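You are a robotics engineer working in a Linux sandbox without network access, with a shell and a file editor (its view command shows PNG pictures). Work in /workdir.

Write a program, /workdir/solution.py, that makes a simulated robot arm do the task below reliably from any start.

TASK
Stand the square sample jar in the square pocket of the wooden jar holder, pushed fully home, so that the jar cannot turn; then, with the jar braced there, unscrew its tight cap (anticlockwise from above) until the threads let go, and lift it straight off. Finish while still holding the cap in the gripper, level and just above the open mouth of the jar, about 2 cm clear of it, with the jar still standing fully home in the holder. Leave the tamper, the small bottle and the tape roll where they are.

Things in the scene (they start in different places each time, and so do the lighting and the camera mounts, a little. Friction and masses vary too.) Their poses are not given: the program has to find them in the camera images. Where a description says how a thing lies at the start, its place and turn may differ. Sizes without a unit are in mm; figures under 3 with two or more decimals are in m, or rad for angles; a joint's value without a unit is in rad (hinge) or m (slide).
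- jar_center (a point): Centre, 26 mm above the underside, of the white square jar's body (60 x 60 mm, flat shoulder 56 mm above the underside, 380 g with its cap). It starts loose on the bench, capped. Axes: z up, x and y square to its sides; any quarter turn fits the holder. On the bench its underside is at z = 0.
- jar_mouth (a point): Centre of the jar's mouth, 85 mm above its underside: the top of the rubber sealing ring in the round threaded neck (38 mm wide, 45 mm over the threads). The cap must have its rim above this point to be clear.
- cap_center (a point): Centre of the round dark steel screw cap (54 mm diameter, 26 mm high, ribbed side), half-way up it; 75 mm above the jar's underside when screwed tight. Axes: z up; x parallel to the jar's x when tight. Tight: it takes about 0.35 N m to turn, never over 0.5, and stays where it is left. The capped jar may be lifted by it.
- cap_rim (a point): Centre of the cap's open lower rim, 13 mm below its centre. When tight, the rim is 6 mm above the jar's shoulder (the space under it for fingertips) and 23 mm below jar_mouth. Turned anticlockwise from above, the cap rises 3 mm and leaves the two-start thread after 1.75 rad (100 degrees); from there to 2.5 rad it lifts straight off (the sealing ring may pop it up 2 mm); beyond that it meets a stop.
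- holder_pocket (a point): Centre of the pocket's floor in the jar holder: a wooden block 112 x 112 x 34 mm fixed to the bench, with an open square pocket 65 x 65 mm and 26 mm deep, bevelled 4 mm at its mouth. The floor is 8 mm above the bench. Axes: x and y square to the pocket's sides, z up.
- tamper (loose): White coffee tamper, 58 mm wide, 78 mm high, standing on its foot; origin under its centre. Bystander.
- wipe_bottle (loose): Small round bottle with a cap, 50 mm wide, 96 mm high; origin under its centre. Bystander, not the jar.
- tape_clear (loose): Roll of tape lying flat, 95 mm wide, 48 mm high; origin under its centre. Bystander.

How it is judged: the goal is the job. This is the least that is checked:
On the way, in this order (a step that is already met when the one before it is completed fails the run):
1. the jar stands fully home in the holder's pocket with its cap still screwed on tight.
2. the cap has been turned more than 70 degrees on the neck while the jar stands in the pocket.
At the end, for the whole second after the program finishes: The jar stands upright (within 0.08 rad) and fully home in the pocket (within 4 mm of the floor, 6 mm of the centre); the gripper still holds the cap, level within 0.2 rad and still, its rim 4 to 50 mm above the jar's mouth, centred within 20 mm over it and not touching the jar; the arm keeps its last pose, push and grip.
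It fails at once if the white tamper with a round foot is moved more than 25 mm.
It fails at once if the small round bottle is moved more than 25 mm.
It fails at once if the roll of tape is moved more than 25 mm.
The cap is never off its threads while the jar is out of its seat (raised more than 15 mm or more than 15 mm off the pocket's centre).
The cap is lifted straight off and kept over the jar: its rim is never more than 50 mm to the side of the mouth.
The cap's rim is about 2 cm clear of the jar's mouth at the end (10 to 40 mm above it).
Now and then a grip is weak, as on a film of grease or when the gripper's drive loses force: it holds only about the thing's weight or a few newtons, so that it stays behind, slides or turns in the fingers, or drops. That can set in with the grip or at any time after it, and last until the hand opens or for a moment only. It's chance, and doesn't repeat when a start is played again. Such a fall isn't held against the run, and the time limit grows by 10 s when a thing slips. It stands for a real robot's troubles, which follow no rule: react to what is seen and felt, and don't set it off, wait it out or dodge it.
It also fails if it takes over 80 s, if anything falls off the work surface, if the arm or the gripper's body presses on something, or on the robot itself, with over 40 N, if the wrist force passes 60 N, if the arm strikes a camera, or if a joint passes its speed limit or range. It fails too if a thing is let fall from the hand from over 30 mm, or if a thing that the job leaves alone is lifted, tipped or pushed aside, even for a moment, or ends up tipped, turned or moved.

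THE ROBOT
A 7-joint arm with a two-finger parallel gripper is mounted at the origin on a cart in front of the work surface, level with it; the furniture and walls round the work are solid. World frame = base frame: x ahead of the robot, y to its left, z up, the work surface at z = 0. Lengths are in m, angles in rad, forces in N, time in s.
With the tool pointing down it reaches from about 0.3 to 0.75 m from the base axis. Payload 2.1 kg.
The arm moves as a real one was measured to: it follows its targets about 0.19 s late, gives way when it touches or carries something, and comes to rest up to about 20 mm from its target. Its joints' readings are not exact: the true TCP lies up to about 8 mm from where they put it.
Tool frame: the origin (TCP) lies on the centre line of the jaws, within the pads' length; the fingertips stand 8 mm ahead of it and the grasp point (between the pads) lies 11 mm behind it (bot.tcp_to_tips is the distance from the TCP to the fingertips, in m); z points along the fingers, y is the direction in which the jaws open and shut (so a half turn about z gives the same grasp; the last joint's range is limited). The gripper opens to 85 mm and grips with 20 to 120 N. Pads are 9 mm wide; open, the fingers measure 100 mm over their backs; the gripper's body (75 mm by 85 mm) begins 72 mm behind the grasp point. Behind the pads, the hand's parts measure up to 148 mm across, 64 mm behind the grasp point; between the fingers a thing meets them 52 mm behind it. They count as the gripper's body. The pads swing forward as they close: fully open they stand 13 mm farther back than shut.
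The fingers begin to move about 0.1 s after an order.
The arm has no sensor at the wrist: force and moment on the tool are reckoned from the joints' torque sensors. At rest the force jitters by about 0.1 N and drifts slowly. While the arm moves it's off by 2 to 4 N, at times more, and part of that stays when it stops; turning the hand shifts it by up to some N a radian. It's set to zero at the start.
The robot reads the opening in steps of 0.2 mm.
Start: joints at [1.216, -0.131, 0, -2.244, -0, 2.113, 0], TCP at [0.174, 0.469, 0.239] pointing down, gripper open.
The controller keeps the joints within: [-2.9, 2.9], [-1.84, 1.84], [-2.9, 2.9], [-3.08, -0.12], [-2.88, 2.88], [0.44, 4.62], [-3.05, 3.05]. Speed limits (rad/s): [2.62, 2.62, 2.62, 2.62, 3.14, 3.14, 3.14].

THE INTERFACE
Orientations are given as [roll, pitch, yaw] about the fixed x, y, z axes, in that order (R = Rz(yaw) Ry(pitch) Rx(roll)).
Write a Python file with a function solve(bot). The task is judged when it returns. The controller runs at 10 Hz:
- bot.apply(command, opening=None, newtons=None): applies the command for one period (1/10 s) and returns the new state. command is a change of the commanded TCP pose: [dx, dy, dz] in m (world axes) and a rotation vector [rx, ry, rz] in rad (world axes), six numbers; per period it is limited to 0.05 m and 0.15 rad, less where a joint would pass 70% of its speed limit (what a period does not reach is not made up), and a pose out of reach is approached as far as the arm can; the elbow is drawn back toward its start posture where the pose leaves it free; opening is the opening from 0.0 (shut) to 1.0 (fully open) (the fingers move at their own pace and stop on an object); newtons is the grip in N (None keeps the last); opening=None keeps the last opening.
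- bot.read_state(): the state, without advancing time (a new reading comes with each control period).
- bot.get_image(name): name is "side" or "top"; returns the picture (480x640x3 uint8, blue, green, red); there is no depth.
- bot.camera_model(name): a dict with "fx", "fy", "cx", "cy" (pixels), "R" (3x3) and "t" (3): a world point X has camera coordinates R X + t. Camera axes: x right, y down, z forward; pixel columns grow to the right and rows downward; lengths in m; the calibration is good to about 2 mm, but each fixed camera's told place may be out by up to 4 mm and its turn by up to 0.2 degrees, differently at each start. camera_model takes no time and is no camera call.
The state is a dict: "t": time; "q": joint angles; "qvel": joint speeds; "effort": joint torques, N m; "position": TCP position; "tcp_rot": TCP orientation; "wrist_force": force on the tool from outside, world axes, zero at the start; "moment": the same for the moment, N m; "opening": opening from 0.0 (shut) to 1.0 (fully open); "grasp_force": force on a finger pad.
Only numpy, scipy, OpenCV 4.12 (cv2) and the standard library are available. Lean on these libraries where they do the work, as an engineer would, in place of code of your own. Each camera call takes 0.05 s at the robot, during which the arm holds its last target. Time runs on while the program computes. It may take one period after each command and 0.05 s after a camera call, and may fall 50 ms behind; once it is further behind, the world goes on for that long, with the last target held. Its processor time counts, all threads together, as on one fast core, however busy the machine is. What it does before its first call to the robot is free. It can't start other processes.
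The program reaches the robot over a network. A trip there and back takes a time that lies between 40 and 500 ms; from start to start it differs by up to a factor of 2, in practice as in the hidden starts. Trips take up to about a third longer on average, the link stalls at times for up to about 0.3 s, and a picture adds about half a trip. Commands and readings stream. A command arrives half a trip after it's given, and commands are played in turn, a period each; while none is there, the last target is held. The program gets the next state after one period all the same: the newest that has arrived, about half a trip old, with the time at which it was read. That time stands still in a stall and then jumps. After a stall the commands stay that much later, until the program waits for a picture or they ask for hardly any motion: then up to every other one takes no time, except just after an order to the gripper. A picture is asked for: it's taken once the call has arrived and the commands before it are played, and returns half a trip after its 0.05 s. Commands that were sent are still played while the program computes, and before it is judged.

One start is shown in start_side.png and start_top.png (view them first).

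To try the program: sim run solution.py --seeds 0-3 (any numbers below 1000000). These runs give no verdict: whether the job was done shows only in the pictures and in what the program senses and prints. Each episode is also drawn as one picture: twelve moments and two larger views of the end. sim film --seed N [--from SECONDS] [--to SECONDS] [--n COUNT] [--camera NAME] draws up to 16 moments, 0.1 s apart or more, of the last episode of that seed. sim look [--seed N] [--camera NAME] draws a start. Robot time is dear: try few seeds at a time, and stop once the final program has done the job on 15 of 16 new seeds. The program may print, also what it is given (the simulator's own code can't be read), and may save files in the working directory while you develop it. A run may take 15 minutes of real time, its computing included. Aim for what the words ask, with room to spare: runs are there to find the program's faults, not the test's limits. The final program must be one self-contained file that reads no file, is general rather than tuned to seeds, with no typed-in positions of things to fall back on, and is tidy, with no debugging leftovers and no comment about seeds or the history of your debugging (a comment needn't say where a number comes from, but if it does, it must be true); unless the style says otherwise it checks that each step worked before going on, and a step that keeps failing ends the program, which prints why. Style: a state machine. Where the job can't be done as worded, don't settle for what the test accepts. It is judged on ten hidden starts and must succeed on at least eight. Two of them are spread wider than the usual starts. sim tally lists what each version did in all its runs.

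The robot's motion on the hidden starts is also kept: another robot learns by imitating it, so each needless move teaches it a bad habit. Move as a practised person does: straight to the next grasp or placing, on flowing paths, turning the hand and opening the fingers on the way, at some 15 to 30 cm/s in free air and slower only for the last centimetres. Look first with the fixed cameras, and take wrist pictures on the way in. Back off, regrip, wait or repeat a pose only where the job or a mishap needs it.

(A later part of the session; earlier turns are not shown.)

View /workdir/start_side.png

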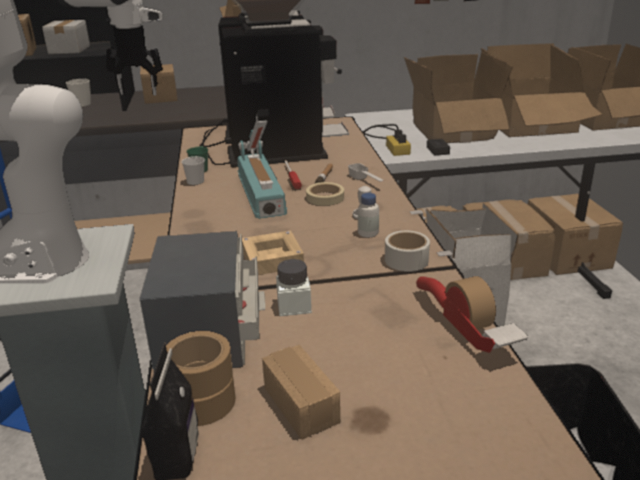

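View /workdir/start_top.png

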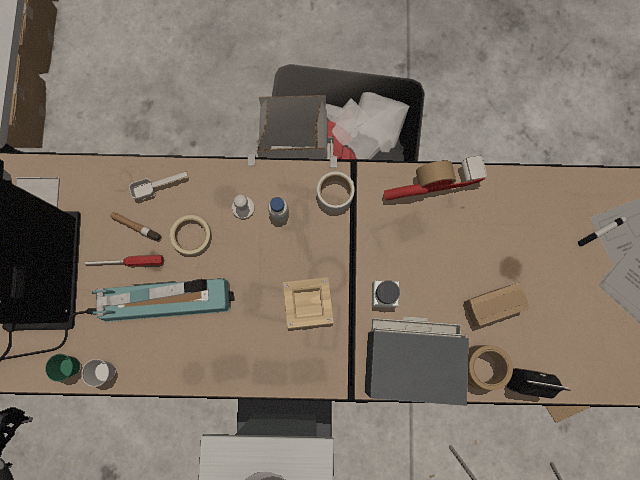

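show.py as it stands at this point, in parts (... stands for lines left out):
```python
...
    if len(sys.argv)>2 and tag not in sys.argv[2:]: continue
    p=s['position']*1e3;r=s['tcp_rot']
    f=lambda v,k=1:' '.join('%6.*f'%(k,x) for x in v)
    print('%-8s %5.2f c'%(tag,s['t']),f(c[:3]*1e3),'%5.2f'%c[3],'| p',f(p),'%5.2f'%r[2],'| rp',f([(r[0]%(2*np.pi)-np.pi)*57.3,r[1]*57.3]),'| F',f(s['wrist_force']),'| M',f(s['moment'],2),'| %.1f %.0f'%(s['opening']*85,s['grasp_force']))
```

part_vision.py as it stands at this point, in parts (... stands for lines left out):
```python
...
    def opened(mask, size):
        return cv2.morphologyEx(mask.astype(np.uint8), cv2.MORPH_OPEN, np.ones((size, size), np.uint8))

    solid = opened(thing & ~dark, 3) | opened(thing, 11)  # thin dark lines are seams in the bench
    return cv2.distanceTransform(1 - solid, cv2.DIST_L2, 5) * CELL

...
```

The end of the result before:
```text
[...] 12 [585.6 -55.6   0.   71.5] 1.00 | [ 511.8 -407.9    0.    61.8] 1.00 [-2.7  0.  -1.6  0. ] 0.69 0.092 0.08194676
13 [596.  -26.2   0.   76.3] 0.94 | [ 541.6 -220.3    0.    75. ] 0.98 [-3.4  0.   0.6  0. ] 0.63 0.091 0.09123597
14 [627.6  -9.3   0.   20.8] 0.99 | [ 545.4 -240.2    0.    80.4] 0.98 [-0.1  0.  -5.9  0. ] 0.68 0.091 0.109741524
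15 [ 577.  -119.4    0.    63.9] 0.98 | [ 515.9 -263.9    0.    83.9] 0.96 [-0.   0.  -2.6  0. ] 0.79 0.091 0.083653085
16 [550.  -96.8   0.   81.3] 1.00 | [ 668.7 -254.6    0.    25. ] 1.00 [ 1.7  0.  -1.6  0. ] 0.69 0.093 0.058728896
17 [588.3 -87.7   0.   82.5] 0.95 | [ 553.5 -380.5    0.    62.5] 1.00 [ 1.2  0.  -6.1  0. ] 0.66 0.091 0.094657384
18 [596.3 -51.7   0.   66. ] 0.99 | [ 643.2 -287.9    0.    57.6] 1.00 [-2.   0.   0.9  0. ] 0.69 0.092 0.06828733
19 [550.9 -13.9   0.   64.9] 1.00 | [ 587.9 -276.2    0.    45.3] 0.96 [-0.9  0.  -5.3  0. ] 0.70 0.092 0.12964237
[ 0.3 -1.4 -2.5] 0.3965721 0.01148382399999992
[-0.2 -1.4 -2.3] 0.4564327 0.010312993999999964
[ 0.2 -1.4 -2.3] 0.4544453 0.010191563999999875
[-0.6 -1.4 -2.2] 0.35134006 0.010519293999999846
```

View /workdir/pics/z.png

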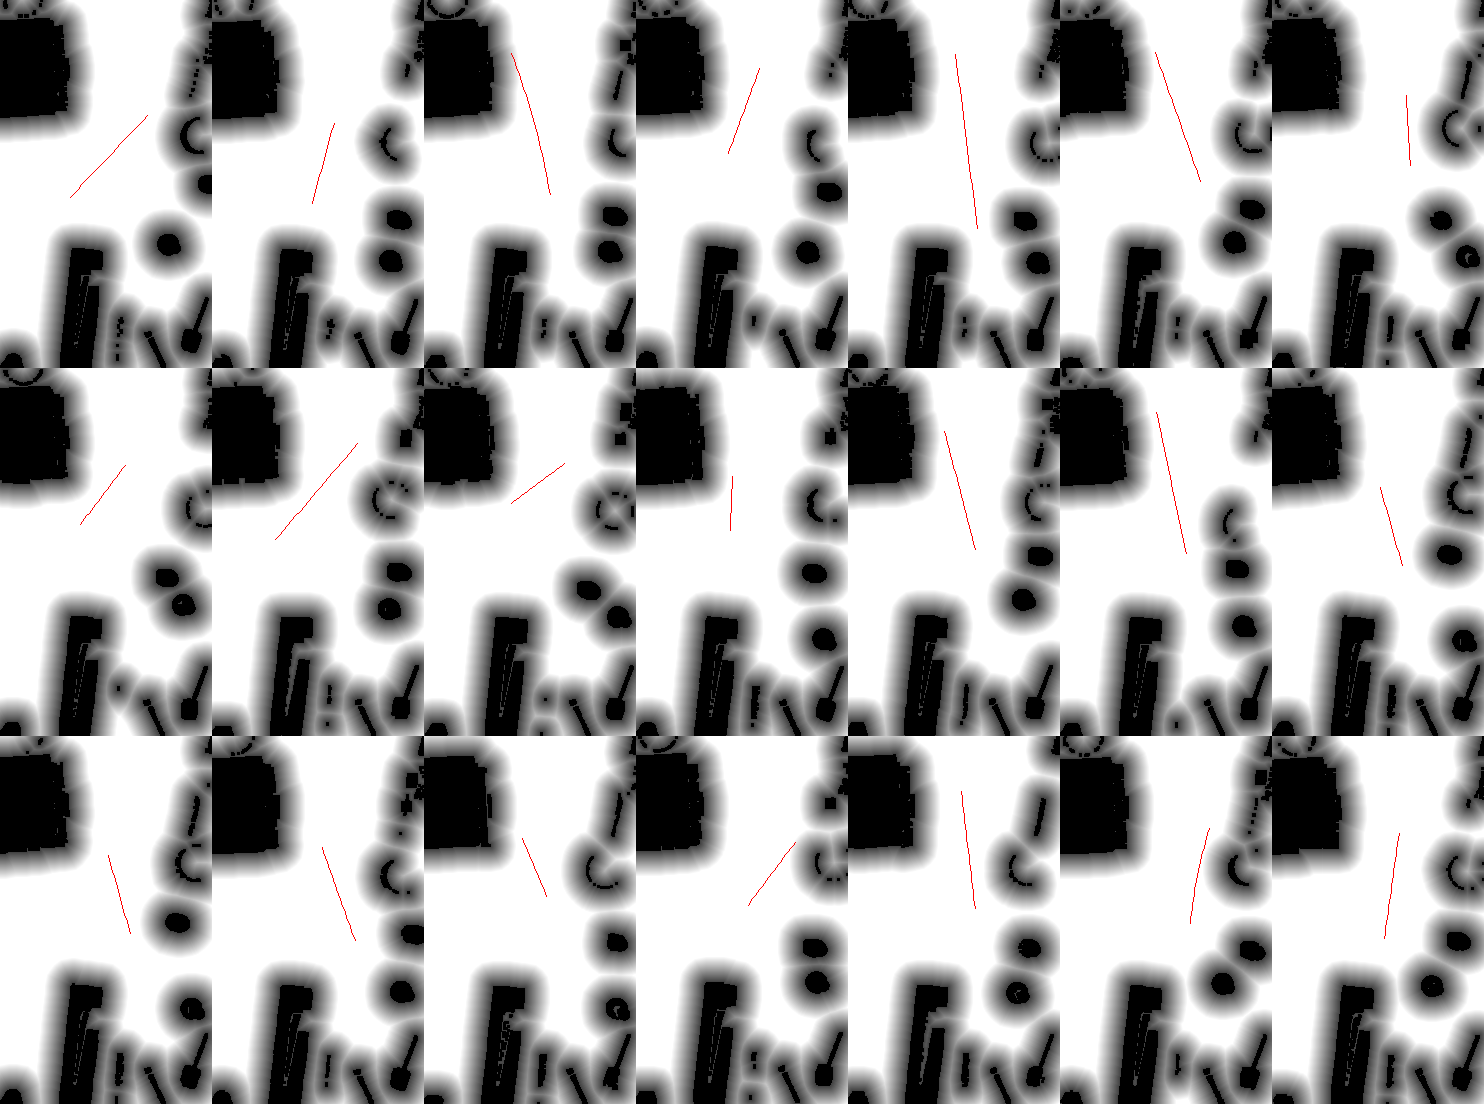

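```bash
cd /workdir; sed -i 's/opened(thing & ~dark, 3)/opened(thing \& ~dark, 2)/' part_vision.py; cat > part_arm.py <<'E'


# ---------------------------------------------------------------- moving

PERIOD = 0.1
FULL_OPENING = 0.085
FREE = np.ones(6)          # axes (x, y, z, yaw, two tilts) on which the arm's sag is corrected
HELD = np.zeros(6)


def hand_rotation(pose):
    return Rotation.from_rotvec([pose[4], pose[5], 0]) * Rotation.from_euler("xyz", [np.pi, 0, pose[3]])


class Arm:
    """Keeps the hand pointing down on a path, making up for the sag and friction of the joints."""

    def __init__(self, bot):
        self.bot = bot
        self.state = bot.read_state()
        self.goal = np.append(self.state["position"], self.state["tcp_rot"][2])
        self.sag = np.zeros(6)     # measured less commanded pose
        self.sent = deque([self.measured()] * 14, maxlen=14)
        self.lag = 4.0             # periods from a command to the reading that shows it

    def measured(self):
        """x, y, z, yaw and the hand's tilts about the world's x and y."""
        axes = Rotation.from_euler("xyz", self.state["tcp_rot"]).as_matrix()
        yaw = self.goal[3] + wrap(self.state["tcp_rot"][2] - self.goal[3], 2 * np.pi)
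        return np.array([*self.state["position"], yaw, axes[1, 2], -axes[0, 2]])

    @property
    def pose(self):
        return self.measured()[:4]

    @property
    def width(self):
        return self.state["opening"] * FULL_OPENING

    def step(self, goal=None, correct=FREE, opening=None, newtons=None):
        if goal is not None:
            self.goal = np.array(goal)
        last, command = self.sent[0], np.append(self.goal, [0, 0]) - self.sag
        turn = (hand_rotation(command) * hand_rotation(last).inv()).as_rotvec()
        stamp = self.state["t"]
        self.state = self.bot.apply([*(command - last)[:3], *turn], opening, newtons)
        self.sent.appendleft(command)
        if self.state["t"] > stamp:
            self.learn_sag(correct)

    def learn_sag(self, correct):
        sent = np.array(self.sent)
        k = int(self.lag)
        velocity = (sent[k] - sent[k + 1]) / PERIOD
        error = self.measured() - self.sag - (sent[k] - (self.lag - k) * PERIOD * velocity)
        speed = np.linalg.norm(velocity[:3])
        along = error[:3] @ velocity[:3] / max(speed, 1e-6) ** 2   # seconds ahead of time
        if speed > 0.1:
            self.lag = np.clip(self.lag - 0.3 * along / PERIOD, 2.5, 11)
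        if speed > 0.025:
            error[:3] -= along * velocity[:3]
        gain = np.full(6, 0.4 / (1 + (speed / 0.12) ** 2))
        gain[3] /= 1 + (velocity[3] / 0.1) ** 2
        limit = np.array([0.025, 0.025, 0.025, 0.1, 0.05, 0.05])
        self.sag = np.clip(self.sag + correct * gain * error, -limit, limit)

    def path(self, *legs, blend=5):
        """Goals, one a period, through legs of (pose, m/s) with the corners rounded."""
        poses, times = [self.goal], [0.0]
        for pose, speed in legs:
            move = np.subtract(pose, poses[-1])
            times.append(times[-1] + max(np.linalg.norm(move[:3]) / speed, abs(move[3]) / 1.3, 1e-3))
            poses.append(pose)
        t = np.arange(2 - blend, np.ceil(times[-1] / PERIOD) + blend) * PERIOD
        window = np.hanning(blend + 2)[1:-1]
        return np.column_stack([np.convolve(np.interp(t, times, axis), window / window.sum(), "valid")
                                for axis in np.transpose(poses)])

    def look(self, name, shift=(0, 0, 0)):
        image = self.bot.get_image(name)
        self.state = self.bot.read_state()
        self.sent.extendleft([self.sent[0]] * 2)
        return View(image, self.bot.camera_model(name), shift)
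E
cat > part_exp.py <<'E'
def up(pose,dz): return pose+np.array([0,0,dz,0])
def solve(bot):
    np.set_printoptions(suppress=True,precision=4)
    a=Arm(bot); T=bot.mark
    top=a.look('top'); side=a.look('side')
    h,q=find_holder(top); j,qj=find_jar(top)
    js,qs=fit(side,jar_edges,j,XZ,(6,4,2.5,1.5)); shift=(js-j)[:3]
    clear=clearance_map(top,j,h)
    print(h,j,shift,q,qj,qs)
    sight=j[:2]-side.eye[:2]
    g=np.array([j[0],j[1],0.070,-np.arctan2(sight[0],sight[1])])
    T('reach',a)
    back=(a.goal-g)*[1,1,0,0]; back*=0.06/np.linalg.norm(back)
    for p in a.path((up(g+back,0.105),0.28),(up(g,0.07),0.2),(up(g,0.035),0.08),blend=6): a.step(p)
    a.step();a.step()
    side=a.look('side',shift); off,c=find_finger(side,a.state); print('finger',off,c,'lag',a.lag)
    g[:3]-=off
    T('descend',a)
    for p in a.path((up(g,0.024),0.05),(g,0.06),blend=3): a.step(p)
    T('settle',a)
    for i in range(15):
        e=a.pose-g
        if abs(e[0]*np.cos(g[3])+e[1]*np.sin(g[3]))<0.001 and abs(e[2])<0.003: break
        a.step()
    T('grip',a)
    for i in range(6): a.step(correct=HELD,opening=0,newtons=80)
    side=a.look('side',shift)
    def body_edges(view,pose): return jar_edges(view,pose)[:1]
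    j2,q2=fit(side,body_edges,j,XY_YAW,(4,2.5,1.5)); print('moved',j2-j,q2,'width',a.width,a.state['grasp_force'])
    held=a.pose; f0=a.state['wrist_force'][2]
    turn=wrap(h[3]-j2[3]-0.2+0.45,QUARTER)-0.25+0.0
    turn=wrap(h[3]-j2[3]+0.2,QUARTER)-0.2
    seat=held+[h[0]-j2[0],h[1]-j2[1],0.008,turn]
    way=way_round(clear,j[:2],h[:2])
    legs=[(up(held,0.04),0.15)]
    for s,xy in zip(np.linspace(0,1,len(way))[1:],way[1:]):
        legs.append((held+[*(xy-j[:2]+j[:2]-j2[:2]),0.05+0.006*min(1,3*s),turn*s],0.25 if s<0.9 else 0.12))
    legs.append((up(seat,0.033),0.04))
    T('carry',a)
    for k,p in enumerate(a.path(*legs)):
        if k<3: a.sag[2]-=0.004
        a.step(p,FREE if k>8 else HELD)
    T('insert',a)
    for k in range(40):
        a.step(up(a.goal,-0.003),FREE*[1,1,0,1,1,1] if a.pose[2]>seat[2]+0.028 else HELD)
        if a.state['wrist_force'][2]-f0>4: break
    for i in range(5): a.step(correct=HELD)
    print('seat err',a.pose-seat)
    a.look('side')
    if a.pose[2]-seat[2]>0.006: return
    T('turn',a)
    for p in a.path((a.goal+[0,0,0,2.3],0.1)): a.step(p,HELD)
    for i in range(5): a.step(correct=HELD)
    a.look('side')
    T('off',a)
    for p in a.path((a.pose+[0,0,0.040,0],0.06)): 
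        a.sag[2]*=0.8
        a.step(p,HELD)
    for i in range(10): a.step()
    a.look('side')
E
cat > part_log.py <<'E'

_solve=solve
def solve(bot):
    import pickle,traceback
    class P:
        tcp_to_tips=bot.tcp_to_tips
        def __init__(s): s.log=[];s.pics=[];s.tag='';s.arm=None
        def mark(s,t,a): s.tag=t;s.arm=a
        def apply(s,c,o=None,n=None):
            st=bot.apply(c,o,n)
            s.log.append((s.tag,s.arm.goal.copy() if s.arm else np.zeros(4),st,s.arm.sag.copy() if s.arm else np.zeros(6),s.arm.lag if s.arm else 0)); return st
        def read_state(s): return bot.read_state()
        def camera_model(s,n): return bot.camera_model(n)
        def get_image(s,n):
            im=bot.get_image(n); s.pics.append((s.tag,n,im,bot.read_state())); return im
    p=P(); M={n:bot.camera_model(n) for n in('top','side')}
    if 'Job' in globals():
        def wrapm(name):
            f=getattr(Job,name)
            def g(self,*a,**k):
                p.mark(name,self.arm); r=f(self,*a,**k); return r
            g.__name__=name
            setattr(Job,name,g)
        for n in STATES_DBG: wrapm(n)
    try: _solve(p)
    finally:
        k='%08d'%(abs(M['top']['t'][0])*1e8); print('KEY',k)
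        pickle.dump((p.log,p.pics,M,None,None),open('/workdir/data/r_%s.pkl'%k,'wb'))
E
cat > run.sh <<'E'
#!/bin/bash
# usage: run.sh file seeds
sim run $1 --seeds $2 > last.txt; cat last.txt | grep -v -e KEY -e printed:
python3 - <<'P'
import re,os
s=None
for l in open('last.txt'):
    m=re.match(r'seed (\d+):',l)
    if m: s=m[1]
    m=re.search(r'KEY (\d+)',l)
    if m: os.rename(f'data/r_{m[1]}.pkl',f'data/run{s}.pkl')
P
E
chmod +x run.sh
cat > show.py <<'E'
import pickle,sys,numpy as np
log=pickle.load(open('data/run%s.pkl'%sys.argv[1],'rb'))[0]
for tag,c,s,sag,lag in log:
    if len(sys.argv)>2 and tag not in sys.argv[2:]: continue
    p=s['position']*1e3;r=s['tcp_rot']
    f=lambda v,k=1,w=5:' '.join('%*.*f'%(w,k,x) for x in v)
    print('%-6s %5.2f g'%(tag[:6],s['t']),f(c[:3]*1e3,0,4),'%5.2f'%c[3],'|e',f(p-c[:3]*1e3),'%5.2f'%(r[2]-c[3]),'|s',f(sag[:3]*1e3,0,3),'|rp',f([(r[0]%(2*np.pi)-np.pi)*57.3,r[1]*57.3],1,4),'|F',f(s['wrist_force'],1,4),'|M',f(s['moment'],2),'t7 %.2f'%s['effort'][6],'| %.1f %.0f'%(s['opening']*85,s['grasp_force']))
E
cat part_vision.py part_arm.py part_exp.py part_log.py > e2.py; ./run.sh e2.py 4-5; python3 show.py 4 | tail -n +28
```

```text
seed 4: ran (21.62 s, 0.1 s of it while the program computed)
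  peaks (forces smoothed over 0.04 s; joint_speed as a share of its limit): {'wrist_N': 17.25, 'joint_speed': 0.4}
    [0.5937 0.052  0.     1.1489] [ 0.5392 -0.3843  0.      1.1401] [ 0.0045  0.     -0.0031] 0.9916666666666667 1.0 0.8037383177570093
    finger [-0.0064  0.0007 -0.0003] 0.45234382 lag 5.3994928987469
    moved [ 0.0005  0.0011  0.     -0.0042] 0.9661016949152542 width 0.05008928571428572 84.30031210184097
    seat err [ 0.0027 -0.0021 -0.002   0.0053]
seed 5: ran (14.95 s, 0.1 s of it while the program computed)
  peaks (forces smoothed over 0.04 s; joint_speed as a share of its limit): {'wrist_N': 7.12, 'joint_speed': 0.3}
    [ 0.6215 -0.0652  0.      1.3552] [ 0.5085 -0.3896  0.      1.2985] [-0.0003  0.      0.0013] 0.975 1.0 0.7407407407407407
    finger [-0.002   0.0005  0.0006] 0.5619405 lag 3.7749953010520523
    moved [-0.      0.003   0.      0.0146] 0.7833333333333333 width 0.050910421545667446 84.86514177639037
    seat err [ 0.0072 -0.0018  0.0204 -0.0022]
seed 4 drawn, picture: /workdir/pics/film_23_4.png
seed 5 drawn, picture: /workdir/pics/film_23_5.png
2 run
reach   3.43 g  454 -186  186  0.11 |e -52.3  95.3  11.5  0.16 |s   1  -0  -1 |rp  0.7 -1.5 |F  4.2  2.4  0.2 |M  0.38 -0.60  0.09 t7 -0.37 | 85.1 0
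reach   3.53 g  465 -212  184  0.06 |e -52.3  96.5  11.9  0.16 |s   0  -1  -1 |rp  0.8 -1.4 |F  1.5  4.1  0.9 |M  0.59 -0.20 -0.08 t7 -0.56 | 85.1 0
reach   3.62 g  476 -237  182  0.02 |e -53.1  99.7  12.2  0.16 |s  -0  -1  -0 |rp  0.9 -1.3 |F  2.7  4.8 -0.0 |M  0.73 -0.42 -0.06 t7 -0.50 | 85.1 0
reach   3.73 g  487 -263  180 -0.02 |e -52.9 100.8  12.5  0.16 |s  -1  -1  -0 |rp  1.0 -1.2 |F  0.8  3.0  1.2 |M  0.46 -0.05 -0.10 t7 -0.48 | 85.1 0
reach   3.83 g  498 -288  178 -0.07 |e -52.4 101.3  13.1  0.16 |s  -1  -1   0 |rp  1.0 -1.1 |F  0.7  4.2  1.8 |M  0.60 -0.00 -0.15 t7 -0.57 | 85.1 0
reach   3.92 g  508 -312  174 -0.10 |e -50.5  99.8  15.1  0.14 |s  -1  -1   0 |rp  1.0 -1.2 |F  1.8  4.5 -0.4 |M  0.72 -0.30 -0.13 t7 -0.41 | 85.1 0
reach   3.97 g  517 -333  168 -0.12 |e -54.2 110.1  20.1  0.15 |s  -2  -2   1 |rp  0.9 -1.3 |F  1.1  3.8  0.2 |M  0.62 -0.13 -0.13 t7 -0.57 | 85.1 0
reach   3.97 g  525 -351  160 -0.13 |e -61.9 128.0  28.1  0.16 |s  -2  -2   1 |rp  0.9 -1.3 |F  1.1  3.8  0.2 |M  0.62 -0.13 -0.13 t7 -0.57 | 85.1 0
reach   4.23 g  531 -365  151 -0.14 |e -36.3  72.0  29.5  0.05 |s  -2  -2   1 |rp -0.3 -1.8 |F  3.1  2.0  0.7 |M  0.47 -0.42 -0.09 t7 -0.51 | 85.1 0
reach   4.33 g  535 -375  142 -0.14 |e -35.1  66.4  33.7  0.04 |s  -2  -2   1 |rp -0.8 -1.3 |F  3.0  1.0  0.4 |M  0.31 -0.41 -0.06 t7 -0.48 | 85.1 0
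reach   4.43 g  538 -381  133 -0.14 |e -32.2  64.6  36.9  0.03 |s  -2  -2   1 |rp -1.1 -0.9 |F  1.9  5.1  0.0 |M  0.82 -0.28 -0.15 t7 -0.62 | 85.1 0
reach   4.53 g  539 -384  124 -0.14 |e -25.9  58.2  42.2  0.01 |s  -3  -2   1 |rp -0.9 -1.0 |F  1.7  5.2 -0.7 |M  0.82 -0.28 -0.16 t7 -0.62 | 85.1 0
reach   4.63 g  539 -384  117 -0.14 |e -19.1  44.1  45.9  0.00 |s  -3  -2   0 |rp -0.9 -1.2 |F  2.5  4.6  0.2 |M  0.77 -0.38 -0.14 t7 -0.62 | 85.1 0
reach   4.72 g  539 -384  111 -0.14 |e -14.1  29.2  45.3 -0.00 |s  -3  -2  -0 |rp -1.0 -1.1 |F  1.9  4.3  1.1 |M  0.74 -0.25 -0.18 t7 -0.63 | 85.1 0
reach   4.83 g  539 -384  107 -0.14 |e -10.2  15.4  38.8 -0.00 |s  -3  -1  -0 |rp -1.1 -0.9 |F  2.4  3.1  1.4 |M  0.57 -0.32 -0.13 t7 -0.53 | 85.1 0
reach   4.92 g  539 -384  105 -0.14 |e  -7.5   7.0  28.9 -0.01 |s  -3  -2  -1 |rp -1.1 -0.4 |F  3.2  4.9  0.9 |M  0.83 -0.47 -0.19 t7 -0.64 | 85.1 0
reach   5.02 g  539 -384  105 -0.14 |e  -5.8   4.0  19.2 -0.01 |s  -4  -1  -1 |rp -0.9  0.1 |F  2.6  4.6 -0.7 |M  0.81 -0.45 -0.20 t7 -0.58 | 85.1 0
reach   5.12 g  539 -384  105 -0.14 |e  -4.4   4.2   9.7 -0.01 |s  -5  -1  -1 |rp -0.5  0.6 |F  1.5  4.9 -1.1 |M  0.81 -0.29 -0.23 t7 -0.52 | 85.1 0
reach   5.22 g  539 -384  105 -0.14 |e  -3.4   5.7   3.6 -0.00 |s  -6   0  -1 |rp -0.1  0.8 |F  2.8  4.3  0.2 |M  0.67 -0.41 -0.15 t7 -0.44 | 85.1 0
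descen  5.81 g  540 -384  104 -0.14 |e   1.2   5.3   0.6  0.00 |s  -6   1  -1 |rp  1.2  0.2 |F  1.6  5.0 -0.2 |M  0.78 -0.27 -0.23 t7 -0.34 | 85.1 0
descen  5.91 g  542 -385  101 -0.14 |e  -0.7   5.2   3.9  0.00 |s  -4   2  -1 |rp  1.2  0.2 |F  1.5  4.9 -0.0 |M  0.77 -0.27 -0.22 t7 -0.32 | 85.1 0
descen  6.02 g  544 -385   96 -0.14 |e  -2.8   5.7   8.4  0.00 |s  -4   3  -1 |rp  1.2  0.2 |F  1.8  5.0 -0.1 |M  0.78 -0.31 -0.22 t7 -0.27 | 85.1 0
descen  6.12 g  545 -385   91 -0.14 |e  -3.9   6.1  13.1  0.01 |s  -4   4  -2 |rp  1.2  0.3 |F  1.8  4.7 -0.6 |M  0.74 -0.36 -0.18 t7 -0.02 | 85.1 0
descen  6.22 g  546 -385   85 -0.14 |e  -4.2   5.3  17.8  0.01 |s  -4   4  -2 |rp  1.0  0.3 |F  2.4  4.3  0.4 |M  0.67 -0.37 -0.16 t7 0.18 | 85.1 0
descen  6.31 g  546 -385   79 -0.14 |e  -3.8   4.6  21.5  0.02 |s  -4   5  -2 |rp  0.8  0.3 |F  1.8  3.3  1.4 |M  0.50 -0.24 -0.13 t7 0.28 | 85.1 0
descen  6.41 g  546 -385   74 -0.14 |e  -3.1   3.9  22.5  0.02 |s  -4   5  -3 |rp  0.7  0.2 |F  1.7  2.1  1.9 |M  0.29 -0.18 -0.07 t7 0.40 | 85.1 0
descen  6.51 g  546 -385   71 -0.14 |e  -2.3   3.2  19.9  0.02 |s  -4   5  -4 |rp  0.5  0.2 |F  1.8  2.7  1.4 |M  0.38 -0.23 -0.09 t7 0.39 | 85.1 0
descen  6.62 g  546 -385   70 -0.14 |e  -1.8   2.7  14.1  0.02 |s  -4   6  -4 |rp  0.5  0.2 |F  1.9  2.6  2.2 |M  0.34 -0.21 -0.07 t7 0.36 | 85.1 0
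settle  6.71 g  546 -385   70 -0.14 |e  -1.7   2.1   9.1  0.01 |s  -5   6  -4 |rp  0.5  0.2 |F  3.2  2.1  1.0 |M  0.32 -0.49 -0.02 t7 0.44 | 85.1 0
settle  6.82 g  546 -385   70 -0.14 |e  -1.7   1.5   4.6  0.01 |s  -5   6  -4 |rp  0.5  0.2 |F  3.6  3.3  1.0 |M  0.49 -0.50 -0.08 t7 0.37 | 85.1 0
settle  6.91 g  546 -385   70 -0.14 |e  -1.9   1.0   2.5  0.01 |s  -5   6  -4 |rp  0.4  0.2 |F  3.8  2.7  0.9 |M  0.40 -0.56 -0.04 t7 0.40 | 85.1 0
settle  7.01 g  546 -385   70 -0.14 |e  -1.7   0.6   2.1  0.01 |s  -5   6  -4 |rp  0.3  0.3 |F  3.5  2.4  1.1 |M  0.35 -0.48 -0.03 t7 0.42 | 85.1 0
settle  7.10 g  546 -385   70 -0.14 |e  -1.0   0.2   2.6  0.01 |s  -5   6  -4 |rp  0.2  0.2 |F  3.2  2.4  1.4 |M  0.39 -0.47 -0.04 t7 0.42 | 85.1 0
settle  7.22 g  546 -385   70 -0.14 |e  -0.2  -0.1   3.0  0.01 |s  -5   6  -3 |rp  0.1  0.2 |F  3.8  2.5  1.1 |M  0.40 -0.58 -0.03 t7 0.38 | 85.1 0
grip    7.32 g  546 -385   70 -0.14 |e   0.4  -0.1   2.9  0.01 |s  -5   6  -2 |rp  0.1  0.2 |F  3.9  2.8  1.1 |M  0.43 -0.61 -0.04 t7 0.39 | 85.1 0
grip    7.42 g  546 -385   70 -0.14 |e   0.7  -0.0   2.6  0.01 |s  -5   6  -2 |rp  0.1  0.1 |F  3.9  3.1  0.8 |M  0.48 -0.57 -0.05 t7 0.41 | 85.1 0
grip    7.51 g  546 -385   70 -0.14 |e   0.9  -0.1   2.3  0.00 |s  -5   6  -2 |rp  0.1  0.1 |F  3.7  3.2  0.3 |M  0.49 -0.56 -0.06 t7 0.31 | 83.6 0
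grip    7.61 g  546 -385   70 -0.14 |e   1.0  -0.3   2.1  0.00 |s  -5   6  -2 |rp  0.1  0.0 |F  3.6  3.3  0.1 |M  0.51 -0.58 -0.07 t7 0.38 | 69.1 0
grip    7.71 g  546 -385   70 -0.14 |e   1.0  -2.7   2.5  0.00 |s  -5   6  -2 |rp -0.2 -0.1 |F  3.2  2.0  1.2 |M  0.15 -0.50 -0.08 t7 0.31 | 54.2 1
grip    7.81 g  546 -385   70 -0.14 |e   1.9  -3.0   3.5  0.00 |s  -5   6  -2 |rp -0.1 -0.3 |F  3.3  2.8  1.3 |M  0.25 -0.49 -0.07 t7 0.34 | 50.1 84
carry   8.22 g  546 -385   72 -0.14 |e   1.8  -3.0   2.1  0.00 |s  -5   6  -6 |rp -0.2 -0.2 |F  2.0  5.6  3.9 |M  1.04 -0.09 -0.09 t7 0.37 | 50.1 84
carry   8.32 g  546 -385   77 -0.14 |e   1.6  -2.7  -2.9  0.00 |s  -5   6 -10 |rp -0.2 -0.2 |F  1.9  5.6  3.9 |M  1.03 -0.08 -0.10 t7 0.29 | 50.1 84
carry   8.43 g  546 -386   86 -0.14 |e   1.2  -2.2 -12.8  0.00 |s  -5   6 -14 |rp -0.2 -0.2 |F  2.0  5.4  2.6 |M  1.01 -0.14 -0.11 t7 0.30 | 50.1 84
carry   8.51 g  547 -384  100 -0.13 |e   0.6  -3.8 -25.8  0.00 |s  -5   6 -14 |rp -0.2 -0.2 |F  3.0  5.1 -0.6 |M  0.90 -0.35 -0.12 t7 0.27 | 50.1 84
carry   8.62 g  548 -377  112 -0.13 |e  -0.3 -11.7 -37.8  0.00 |s  -5   6 -14 |rp -0.3 -0.2 |F  4.0  4.2 -5.6 |M  0.73 -0.69 -0.08 t7 0.36 | 50.1 83
carry   8.72 g  551 -361  121 -0.13 |e  -0.0 -28.9 -43.3  0.00 |s  -5   6 -14 |rp -0.4 -0.5 |F  3.3  3.2 -6.2 |M  0.57 -0.60 -0.07 t7 0.32 | 50.1 83
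carry   8.81 g  553 -338  125 -0.13 |e  -0.7 -51.7 -41.3  0.00 |s  -5   6 -14 |rp -0.5 -0.6 |F  2.6  1.9 -5.9 |M  0.40 -0.48 -0.05 t7 0.44 | 50.1 83
carry   8.92 g  556 -314  127 -0.13 |e  -1.0 -74.0 -30.2 -0.00 |s  -5   6 -14 |rp -0.5 -0.7 |F  1.9  1.0 -3.6 |M  0.17 -0.27 -0.04 t7 0.38 | 50.1 83
carry   9.03 g  559 -289  128 -0.13 |e   0.4 -90.3 -16.6 -0.00 |s  -5   6 -14 |rp -0.4 -0.9 |F  1.7  2.1 -4.3 |M  0.40 -0.32 -0.11 t7 0.35 | 50.1 83
carry   9.12 g  563 -264  129 -0.13 |e   3.4 -100.5  -6.5 -0.01 |s  -5   6 -14 |rp -0.3 -1.2 |F  1.6  2.3 -2.2 |M  0.44 -0.21 -0.16 t7 0.36 | 50.1 83
carry   9.22 g  566 -239  129 -0.13 |e   5.2 -104.7  -1.7 -0.01 |s  -3   5 -14 |rp -0.2 -1.1 |F  2.2  3.0 -1.2 |M  0.46 -0.26 -0.14 t7 0.30 | 50.1 83
carry   9.32 g  569 -215  130 -0.13 |e   6.0 -99.0  -0.1 -0.00 |s  -2   5 -14 |rp  0.0 -0.6 |F  1.7  2.4 -3.1 |M  0.39 -0.27 -0.08 t7 0.45 | 50.1 83
carry   9.43 g  572 -190  130 -0.13 |e   5.1 -94.3  -0.2 -0.00 |s  -1   5 -14 |rp  0.3 -0.0 |F  1.5  4.2 -2.9 |M  0.60 -0.20 -0.17 t7 0.35 | 50.1 83
carry   9.52 g  575 -165  130 -0.13 |e   2.8 -93.3  -0.3 -0.00 |s   0   5 -14 |rp  0.4  0.5 |F  2.8  3.0 -2.6 |M  0.44 -0.36 -0.08 t7 0.32 | 50.1 83
carry   9.62 g  578 -140  130 -0.13 |e   0.4 -89.9  -0.2 -0.00 |s   1   5 -14 |rp  0.5  0.9 |F  3.1  1.8 -3.4 |M  0.25 -0.51 -0.01 t7 0.45 | 50.1 83
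carry   9.72 g  581 -115  130 -0.13 |e  -2.0 -92.0   0.1 -0.00 |s   2   5 -14 |rp  0.5  1.1 |F  1.8  2.8 -4.8 |M  0.44 -0.43 -0.09 t7 0.42 | 50.1 83
carry   9.82 g  584  -91  130 -0.12 |e  -3.9 -90.0   0.4 -0.00 |s   2   5 -14 |rp  0.5  1.1 |F  3.4  1.9 -3.8 |M  0.31 -0.59 -0.03 t7 0.44 | 50.1 83
carry   9.92 g  587  -66  130 -0.12 |e  -5.7 -91.8   0.6 -0.00 |s   2   5 -14 |rp  0.4  1.1 |F  1.0  3.7 -2.8 |M  0.57 -0.19 -0.18 t7 0.25 | 50.1 83
carry  10.02 g  590  -42  130 -0.12 |e  -7.0 -90.0   0.8 -0.00 |s   3   5 -14 |rp  0.3  1.1 |F  0.9  3.3 -4.7 |M  0.56 -0.27 -0.17 t7 0.26 | 50.1 83
carry  10.12 g  593  -22  130 -0.12 |e  -7.7 -84.7   0.9 -0.00 |s   3   5 -13 |rp  0.2  1.1 |F  1.2  2.5 -3.9 |M  0.38 -0.27 -0.10 t7 0.33 | 50.1 83
carry  10.22 g  595   -6  130 -0.12 |e  -7.6 -73.3   1.1 -0.00 |s   3   5 -13 |rp  0.2  1.1 |F  2.2  4.5 -3.8 |M  0.68 -0.42 -0.17 t7 0.23 | 50.1 83
carry  10.32 g  596    7  130 -0.12 |e  -7.4 -61.8   1.3 -0.00 |s   3   5 -13 |rp  0.1  1.1 |F  1.1  3.2 -3.5 |M  0.50 -0.21 -0.13 t7 0.25 | 50.1 83
carry  10.41 g  598   18  130 -0.12 |e  -7.5 -54.9   1.4 -0.00 |s   3   5 -13 |rp  0.0  1.0 |F  0.3  2.4 -3.3 |M  0.33 -0.12 -0.08 t7 0.33 | 50.1 83
carry  10.52 g  599   30  129 -0.12 |e  -7.7 -45.3   1.7  0.00 |s   3   5 -13 |rp -0.0  0.9 |F  1.1  4.7 -2.7 |M  0.70 -0.19 -0.18 t7 0.19 | 50.1 83
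carry  10.62 g  600   39  128 -0.12 |e  -8.3 -39.6   2.8  0.00 |s   3   5 -13 |rp -0.1  0.9 |F  1.6  4.9 -3.7 |M  0.76 -0.34 -0.18 t7 0.30 | 50.1 83
carry  10.72 g  601   44  126 -0.12 |e  -8.8 -32.9   5.1  0.00 |s   2   5 -13 |rp -0.2  0.8 |F  0.8  3.9 -5.1 |M  0.69 -0.29 -0.18 t7 0.30 | 50.1 83
carry  10.82 g  601   47  123 -0.12 |e  -8.9 -25.4   8.5  0.00 |s   1   5 -12 |rp -0.2  0.7 |F  1.2  3.1 -4.0 |M  0.54 -0.26 -0.13 t7 0.24 | 50.1 83
carry  10.92 g  601   47  120 -0.12 |e  -8.8 -17.5  12.2  0.00 |s   1   5 -12 |rp -0.3  0.6 |F  1.3  5.0 -3.7 |M  0.78 -0.24 -0.20 t7 0.21 | 50.1 83
carry  11.02 g  601   47  117 -0.12 |e  -8.4 -10.0  15.2  0.00 |s  -0   5 -12 |rp -0.3  0.4 |F  1.8  4.2 -3.4 |M  0.66 -0.32 -0.14 t7 0.30 | 50.1 83
carry  11.12 g  601   47  115 -0.12 |e  -7.7  -5.0  16.2  0.00 |s  -2   6 -12 |rp -0.3  0.3 |F  1.4  4.4 -2.9 |M  0.69 -0.26 -0.16 t7 0.28 | 50.1 83
carry  11.22 g  601   47  115 -0.12 |e  -6.7  -3.0  14.5  0.00 |s  -2   5 -12 |rp -0.2  0.1 |F  1.0  4.1 -2.2 |M  0.64 -0.14 -0.17 t7 0.26 | 50.1 83
carry  11.32 g  601   47  115 -0.12 |e  -5.7  -3.1  10.8  0.00 |s  -3   4 -12 |rp -0.1  0.1 |F  1.0  4.7 -2.8 |M  0.73 -0.15 -0.21 t7 0.17 | 50.1 83
insert 11.41 g  601   47  112 -0.12 |e  -5.1  -3.8  10.6 -0.00 |s  -3   3 -12 |rp -0.1  0.1 |F  0.7  5.4 -2.7 |M  0.81 -0.10 -0.25 t7 0.02 | 50.1 83
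insert 11.52 g  601   47  109 -0.12 |e  -4.7  -5.0  10.5 -0.00 |s  -4   3 -12 |rp -0.1  0.1 |F  1.2  5.0 -2.7 |M  0.75 -0.14 -0.24 t7 0.09 | 50.1 83
insert 11.62 g  601   47  106 -0.12 |e  -4.6  -5.3  12.2 -0.00 |s  -5   2 -12 |rp -0.2  0.1 |F  1.4  4.9 -3.0 |M  0.76 -0.21 -0.22 t7 0.11 | 50.1 83
insert 11.72 g  601   47  103 -0.12 |e  -4.4  -4.8  14.6 -0.00 |s  -6   1 -12 |rp -0.2  0.1 |F  2.1  4.8 -2.8 |M  0.74 -0.32 -0.19 t7 0.21 | 50.1 83
insert 11.81 g  601   47  100 -0.12 |e  -3.9  -3.7  16.5  0.00 |s  -6   1 -12 |rp -0.2 -0.0 |F  2.4  4.7 -2.5 |M  0.72 -0.35 -0.17 t7 0.27 | 50.1 83
insert 11.92 g  601   47   97 -0.12 |e  -3.3  -2.6  17.0  0.00 |s  -6   1 -12 |rp -0.2 -0.1 |F  2.5  4.3 -2.7 |M  0.68 -0.40 -0.15 t7 0.38 | 50.1 83
insert 12.03 g  601   47   94 -0.12 |e  -2.7  -1.7  16.4  0.00 |s  -6   1 -12 |rp -0.2 -0.1 |F  2.7  4.6 -3.0 |M  0.73 -0.42 -0.15 t7 0.25 | 50.1 83
insert 12.12 g  601   47   91 -0.12 |e  -2.1  -1.4  16.1  0.00 |s  -6   1 -12 |rp -0.2 -0.2 |F  2.1  4.9  5.4 |M  0.83 -0.25 -0.15 t7 0.23 | 50.1 85
insert 12.21 g  601   47   88 -0.12 |e  -1.1  -1.3  19.1  0.00 |s  -7   1 -12 |rp -0.2 -0.3 |F  3.0  5.4 -1.4 |M  0.88 -0.51 -0.18 t7 0.19 | 50.1 84
insert 12.32 g  601   47   85 -0.12 |e  -0.8  -1.4  19.9  0.00 |s  -7   1 -12 |rp -0.3 -0.3 |F  3.2  5.4 -2.0 |M  0.95 -0.51 -0.17 t7 0.30 | 50.1 83
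insert 12.42 g  601   47   82 -0.12 |e  -0.5  -1.4  19.1  0.00 |s  -7   1 -12 |rp -0.3 -0.3 |F  2.9  6.1 -2.5 |M  1.06 -0.48 -0.23 t7 0.28 | 50.1 83
insert 12.52 g  601   47   79 -0.12 |e  -0.4  -1.4  17.5  0.00 |s  -7   1 -12 |rp -0.3 -0.2 |F  3.4  5.8 -3.4 |M  1.02 -0.58 -0.19 t7 0.28 | 50.1 83
insert 12.62 g  601   47   76 -0.12 |e  -0.3  -1.4  15.9  0.00 |s  -7   1 -12 |rp -0.3 -0.2 |F  2.1  5.8 -2.7 |M  0.99 -0.34 -0.23 t7 0.22 | 50.1 83
insert 12.72 g  601   47   73 -0.12 |e  -0.1  -1.4  15.4  0.00 |s  -7   1 -12 |rp -0.3 -0.1 |F  2.5  5.1 -2.3 |M  0.85 -0.38 -0.18 t7 0.26 | 50.1 83
insert 12.82 g  601   47   70 -0.12 |e   0.1  -1.4  15.6  0.00 |s  -7   1 -12 |rp -0.3 -0.1 |F  2.4  4.3 -2.5 |M  0.75 -0.38 -0.14 t7 0.32 | 50.1 83
insert 12.91 g  601   47   67 -0.12 |e   0.3  -1.5  16.4  0.00 |s  -7   1 -12 |rp -0.4 -0.1 |F  1.7  4.4 -2.8 |M  0.79 -0.30 -0.18 t7 0.20 | 50.1 83
insert 13.03 g  601   47   64 -0.12 |e   0.7  -1.8  17.3  0.00 |s  -7   1 -12 |rp -0.4 -0.2 |F  0.7  3.9  1.8 |M  0.72 -0.03 -0.13 t7 0.27 | 50.1 84
insert 13.12 g  601   47   61 -0.12 |e   1.2  -1.9  20.3  0.00 |s  -7   1 -12 |rp -0.4 -0.3 |F  0.4  4.3  1.3 |M  0.80  0.06 -0.16 t7 0.24 | 50.1 84
insert 13.22 g  601   47   58 -0.12 |e   1.5  -2.0  23.3  0.00 |s  -7   1 -12 |rp -0.4 -0.4 |F -0.0  4.5  3.2 |M  0.81  0.20 -0.16 t7 0.26 | 50.1 84
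insert 13.32 g  601   47   55 -0.12 |e   2.0  -2.1  26.2  0.00 |s  -7   1 -12 |rp -0.5 -0.4 |F -0.3  4.7  5.4 |M  0.86  0.31 -0.17 t7 0.22 | 50.1 84
insert 13.42 g  601   47   52 -0.12 |e   2.4  -2.1  29.1  0.00 |s  -7   1 -12 |rp -0.5 -0.5 |F -0.7  4.9  6.7 |M  0.87  0.42 -0.18 t7 0.22 | 50.1 84
insert 13.51 g  601   47   49 -0.12 |e   2.7  -2.1  32.1  0.00 |s  -7   1 -12 |rp -0.5 -0.6 |F -1.4  4.7  8.4 |M  0.88  0.67 -0.18 t7 0.23 | 50.1 85
insert 13.62 g  601   47   49 -0.12 |e   2.7  -2.1  32.0  0.00 |s  -7   1 -12 |rp -0.5 -0.6 |F -2.1  4.9 10.3 |M  0.87  0.85 -0.18 t7 0.20 | 50.1 85
insert 13.72 g  601   47   49 -0.12 |e   2.7  -2.1  31.8  0.00 |s  -7   1 -12 |rp -0.6 -0.6 |F -2.5  5.0 11.4 |M  0.89  0.94 -0.19 t7 0.20 | 50.1 85
insert 13.82 g  601   47   49 -0.12 |e   2.7  -2.1  31.3  0.00 |s  -7   1 -12 |rp -0.6 -0.6 |F -2.5  4.7 12.0 |M  0.85  0.97 -0.17 t7 0.25 | 50.1 85
insert 13.91 g  601   47   49 -0.12 |e   2.7  -2.2  31.0  0.01 |s  -7   1 -12 |rp -0.6 -0.7 |F -2.7  4.9 12.6 |M  0.90  1.03 -0.19 t7 0.22 | 50.1 85
insert 14.02 g  601   47   49 -0.12 |e   2.7  -2.1  31.0  0.01 |s  -7   1 -12 |rp -0.6 -0.7 |F -2.5  4.9 12.9 |M  0.89  1.02 -0.18 t7 0.19 | 50.1 85
turn   14.43 g  601   47   49 -0.11 |e   2.8  -2.1  31.0 -0.01 |s  -7   1 -12 |rp -0.7 -0.7 |F -2.6  5.0 12.9 |M  0.92  1.02 -0.18 t7 0.16 | 50.1 85
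turn   14.53 g  601   47   49 -0.07 |e   2.8  -2.2  31.0 -0.05 |s  -7   1 -12 |rp -0.7 -0.7 |F -2.6  5.1 12.8 |M  0.92  1.02 -0.17 t7 0.20 | 50.1 85
turn   14.62 g  601   47   49  0.02 |e   2.7  -2.1  31.0 -0.14 |s  -7   1 -12 |rp -0.7 -0.7 |F -2.5  4.9 13.0 |M  0.89  1.01 -0.18 t7 0.15 | 50.1 85
turn   14.72 g  601   47   49  0.14 |e   2.7  -2.1  31.0 -0.25 |s  -7   1 -12 |rp -0.7 -0.7 |F -2.4  4.6 12.8 |M  0.80  1.00 -0.17 t7 -0.60 | 50.1 85
turn   14.82 g  601   47   49  0.27 |e   3.2  -2.1  31.1 -0.37 |s  -7   1 -12 |rp -0.7 -0.8 |F -2.2  4.7 12.9 |M  0.89  0.98 -0.24 t7 -0.88 | 50.1 85
turn   14.93 g  601   47   49  0.40 |e   3.3  -1.7  31.2 -0.43 |s  -7   1 -12 |rp -0.7 -0.7 |F -1.7  2.7 12.1 |M  0.47  0.84 -0.19 t7 -0.83 | 50.1 85
turn   15.03 g  601   47   49  0.53 |e   3.2  -1.5  31.2 -0.47 |s  -7   1 -12 |rp -0.7 -0.6 |F -2.5  0.6 11.0 |M  0.08  0.96 -0.11 t7 -0.66 | 50.1 85
turn   15.12 g  601   47   49  0.66 |e   3.2  -1.5  31.2 -0.49 |s  -7   1 -12 |rp -0.6 -0.6 |F -1.6  0.5 11.1 |M  0.12  0.83 -0.04 t7 -0.57 | 50.1 85
turn   15.22 g  601   47   49  0.79 |e   3.1  -1.3  31.1 -0.50 |s  -7   1 -12 |rp -0.6 -0.5 |F -2.7  2.8 10.9 |M  0.50  1.01 -0.15 t7 -0.69 | 50.1 85
turn   15.32 g  601   47   49  0.92 |e   3.1  -1.3  31.0 -0.50 |s  -7   1 -12 |rp -0.6 -0.5 |F -3.0  1.8 10.9 |M  0.35  1.10 -0.11 t7 -0.65 | 50.1 85
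turn   15.43 g  601   47   49  1.05 |e   3.1  -1.2  31.0 -0.50 |s  -7   1 -12 |rp -0.7 -0.4 |F -4.2  2.2 13.3 |M  0.26  1.37 -0.15 t7 -0.66 | 50.1 85
turn   15.52 g  601   47   49  1.18 |e   3.0  -1.2  31.0 -0.51 |s  -7   1 -12 |rp -0.7 -0.3 |F -3.4  0.8 11.5 |M  0.17  1.24 -0.05 t7 -0.53 | 50.1 85
turn   15.63 g  601   47   49  1.31 |e   2.9  -1.1  30.8 -0.49 |s  -7   1 -12 |rp -0.8 -0.2 |F -3.4  1.0 12.9 |M  0.12  1.27 -0.04 t7 -0.58 | 50.1 85
turn   15.72 g  601   47   49  1.44 |e   2.8  -1.0  30.8 -0.51 |s  -7   1 -12 |rp -0.8 -0.1 |F -4.1  0.8 13.0 |M  0.07  1.42 -0.07 t7 -0.62 | 50.1 85
turn   15.82 g  601   47   49  1.57 |e   2.7  -1.0  30.7 -0.50 |s  -7   1 -12 |rp -0.8 -0.0 |F -5.0  0.1 13.2 |M -0.08  1.55 -0.11 t7 -0.61 | 50.1 85
turn   15.93 g  601   47   49  1.70 |e   2.6  -1.0  30.6 -0.49 |s  -7   1 -12 |rp -0.8  0.1 |F -3.7  1.1 12.5 |M  0.11  1.42 -0.02 t7 -0.58 | 50.1 85
turn   16.02 g  601   47   49  1.83 |e   2.5  -1.0  30.5 -0.50 |s  -7   1 -12 |rp -0.8  0.2 |F -3.9  0.3 11.9 |M  0.06  1.46 -0.01 t7 -0.55 | 50.1 85
turn   16.12 g  601   47   49  1.96 |e   2.4  -0.9  30.4 -0.50 |s  -7   1 -12 |rp -0.8  0.3 |F -4.3  0.9 11.8 |M  0.10  1.58 -0.03 t7 -0.59 | 50.1 85
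turn   16.23 g  601   47   49  2.07 |e   2.2  -0.9  30.3 -0.47 |s  -7   1 -12 |rp -0.7  0.4 |F -6.5 -0.6 11.6 |M -0.15  1.92 -0.16 t7 -0.76 | 50.1 85
turn   16.32 g  601   47   49  2.14 |e   2.2  -1.0  30.3 -0.43 |s  -7   1 -12 |rp -0.7  0.5 |F -5.0 -2.2 11.8 |M -0.39  1.77 -0.16 t7 -0.67 | 50.1 85
turn   16.43 g  601   47   49  2.17 |e   2.0  -1.1  30.2 -0.32 |s  -7   1 -12 |rp -0.6  0.7 |F -4.6 -0.7 14.2 |M -0.29  1.59 -0.09 t7 -0.56 | 50.1 85
turn   16.52 g  601   47   49  2.18 |e   2.0  -1.1  30.1 -0.22 |s  -7   1 -12 |rp -0.5  0.7 |F -2.7  0.7 13.2 |M -0.01  1.35  0.03 t7 -0.34 | 50.1 85
turn   16.62 g  601   47   49  2.18 |e   1.9  -1.1  30.1 -0.14 |s  -7   1 -12 |rp -0.5  0.8 |F -2.3  0.8 12.8 |M  0.01  1.32  0.04 t7 -0.31 | 50.1 85
turn   16.73 g  601   47   49  2.18 |e   1.9  -1.2  30.1 -0.08 |s  -7   1 -12 |rp -0.4  0.8 |F -2.8  0.1 13.3 |M -0.19  1.38 -0.01 t7 -0.35 | 50.1 85
turn   16.82 g  601   47   49  2.18 |e   1.8  -1.2  30.0 -0.06 |s  -7   1 -12 |rp -0.4  0.8 |F -3.1 -0.8 13.2 |M -0.32  1.45 -0.07 t7 -0.43 | 50.1 85
turn   16.93 g  601   47   49  2.18 |e   1.8  -1.2  30.1 -0.04 |s  -7   1 -12 |rp -0.4  0.8 |F -3.5 -0.9 13.1 |M -0.32  1.53 -0.11 t7 -0.48 | 50.1 85
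turn   17.02 g  601   47   49  2.18 |e   1.8  -1.2  29.9 -0.04 |s  -7   1 -12 |rp -0.4  0.8 |F -4.0 -0.3 14.1 |M -0.16  1.58 -0.10 t7 -0.50 | 50.1 85
off    17.43 g  601   47   49  2.18 |e   1.7  -1.3  28.9 -0.03 |s  -7   1 -10 |rp -0.1  1.2 |F -2.7 -0.1 15.7 |M -0.05  1.15 -0.13 t7 -0.70 | 50.1 85
off    17.52 g  602   47   51  2.18 |e   1.6  -1.3  26.9 -0.03 |s  -7   1  -8 |rp -0.1  1.2 |F -2.6  0.0 15.7 |M -0.02  1.13 -0.13 t7 -0.56 | 50.1 85
off    17.62 g  602   47   55  2.18 |e   1.5  -1.2  22.9 -0.03 |s  -7   1  -6 |rp -0.1  1.2 |F -2.6  0.1 16.4 |M  0.03  1.17 -0.12 t7 -0.58 | 50.1 85
off    17.73 g  602   47   61  2.17 |e   1.4  -1.1  17.4 -0.03 |s  -7   1  -5 |rp -0.1  1.2 |F -2.5  0.2 16.8 |M  0.01  1.17 -0.11 t7 -0.53 | 50.1 86
off    17.82 g  602   47   67  2.17 |e   1.2  -1.0  11.4 -0.02 |s  -7   1  -4 |rp -0.1  1.2 |F -2.4  0.2 16.2 |M -0.01  1.11 -0.09 t7 -0.52 | 50.1 85
off    17.93 g  602   47   73  2.17 |e   1.1  -0.8   5.5 -0.02 |s  -7   1  -3 |rp -0.1  1.1 |F -2.0  0.2 14.0 |M  0.00  0.99 -0.06 t7 -0.50 | 50.1 85
off    18.02 g  602   47   79  2.17 |e   1.0  -0.7  -0.3 -0.02 |s  -7   1  -3 |rp -0.1  1.1 |F -2.4 -0.3 13.0 |M -0.05  1.09 -0.05 t7 -0.50 | 50.1 85
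off    18.12 g  602   46   85  2.16 |e   1.2  -0.5  -5.4 -0.02 |s  -7   1  -2 |rp -0.2  1.0 |F -2.2 -0.1 11.3 |M -0.06  1.19 -0.07 t7 -0.52 | 50.1 85
off    18.23 g  602   46   91  2.16 |e   1.2  -0.2 -10.3 -0.02 |s  -7   1  -2 |rp -0.3  1.0 |F -2.0 -0.7  8.6 |M -0.13  1.10 -0.06 t7 -0.53 | 50.1 85
off    18.33 g  603   46   97  2.16 |e   1.1  -0.1 -15.0 -0.02 |s  -7   1  -1 |rp -0.3  1.0 |F -0.1 -1.0  5.2 |M -0.16  0.70 -0.03 t7 -0.44 | 50.1 84
off    18.42 g  603   46  103  2.16 |e   1.0  -0.0 -20.0 -0.02 |s  -7   1  -1 |rp -0.4  0.9 |F  0.5 -1.1  3.4 |M -0.17  0.49 -0.02 t7 -0.37 | 50.1 84
off    18.52 g  603   46  108  2.15 |e   0.8   0.1 -24.4 -0.02 |s  -7   1  -1 |rp -0.3  0.9 |F  0.6 -1.1  0.9 |M -0.15  0.40 -0.01 t7 -0.44 | 50.1 84
off    18.62 g  603   46  113  2.15 |e   0.8   0.0 -27.8 -0.02 |s  -7   1  -1 |rp -0.3  0.8 |F  1.2 -1.2 -1.8 |M -0.19  0.17 -0.01 t7 -0.40 | 50.1 84
off    18.73 g  603   46  116  2.15 |e   1.8  -0.4 -28.7 -0.02 |s  -7   1  -1 |rp -0.3  0.8 |F  0.8 -0.6 -2.1 |M -0.08  0.16  0.01 t7 -0.47 | 50.1 84
off    18.82 g  603   46  118  2.15 |e   2.8  -0.7 -26.6 -0.02 |s  -7   1  -0 |rp -0.3  0.8 |F  0.8  0.2 -2.0 |M  0.03  0.17  0.05 t7 -0.37 | 50.1 84
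off    18.93 g  603   46  118  2.15 |e   4.5  -0.6 -21.5 -0.02 |s  -7   1  -0 |rp -0.4  0.8 |F  1.0 -0.3 -0.3 |M -0.10  0.03  0.02 t7 -0.40 | 50.1 84
off    19.02 g  603   46  118  2.15 |e   5.3  -0.8 -16.4 -0.02 |s  -7   1  -0 |rp -0.5  0.9 |F  2.0 -0.8 -1.2 |M -0.19 -0.14  0.00 t7 -0.40 | 50.1 84
off    19.13 g  603   46  118  2.15 |e   5.7  -1.3 -12.7 -0.02 |s  -4   0  -0 |rp -0.5  1.0 |F  1.7 -0.4 -2.0 |M -0.09 -0.07  0.02 t7 -0.45 | 50.1 84
off    19.23 g  603   46  118  2.15 |e   6.1  -1.5 -11.1 -0.02 |s  -3  -0  -5 |rp -0.6  1.1 |F  3.0 -0.1 -1.6 |M -0.06 -0.40  0.06 t7 -0.37 | 50.1 84
off    19.32 g  603   46  118  2.15 |e   7.1  -1.8 -10.0 -0.02 |s  -2  -0  -8 |rp -0.7  1.2 |F  3.3 -0.3 -1.6 |M -0.05 -0.44  0.06 t7 -0.43 | 50.1 84
off    19.43 g  603   46  118  2.15 |e   7.1  -1.6  -9.8 -0.02 |s  -1  -1  -9 |rp -0.7  1.0 |F  3.5 -0.2 -1.5 |M -0.07 -0.47  0.06 t7 -0.38 | 50.1 84
off    19.53 g  603   46  118  2.15 |e   5.9  -1.4  -8.9 -0.01 |s  -0  -1  -9 |rp -0.6  0.8 |F  3.6  0.4 -1.2 |M  0.02 -0.55  0.10 t7 -0.32 | 50.1 84
off    19.62 g  603   46  118  2.15 |e   5.1  -1.3  -6.7 -0.01 |s   0  -1  -9 |rp -0.4  0.6 |F  3.7  1.3 -1.3 |M  0.16 -0.51  0.15 t7 -0.28 | 50.1 84
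off    19.73 g  603   46  118  2.15 |e   4.4  -1.1  -3.9 -0.01 |s   1  -1  -9 |rp -0.3  0.4 |F  3.5  0.7 -1.0 |M  0.09 -0.53  0.11 t7 -0.36 | 50.1 84
off    19.83 g  603   46  118  2.15 |e   3.5  -0.9  -1.7 -0.00 |s   1  -1 -10 |rp -0.3  0.4 |F  2.9  0.8 -0.5 |M  0.08 -0.46  0.10 t7 -0.32 | 50.1 84
off    19.93 g  603   46  118  2.15 |e   3.0  -0.6  -0.8 -0.00 |s   2  -1 -10 |rp -0.2  0.3 |F  2.7  1.7 -0.3 |M  0.19 -0.46  0.15 t7 -0.36 | 50.1 84
```

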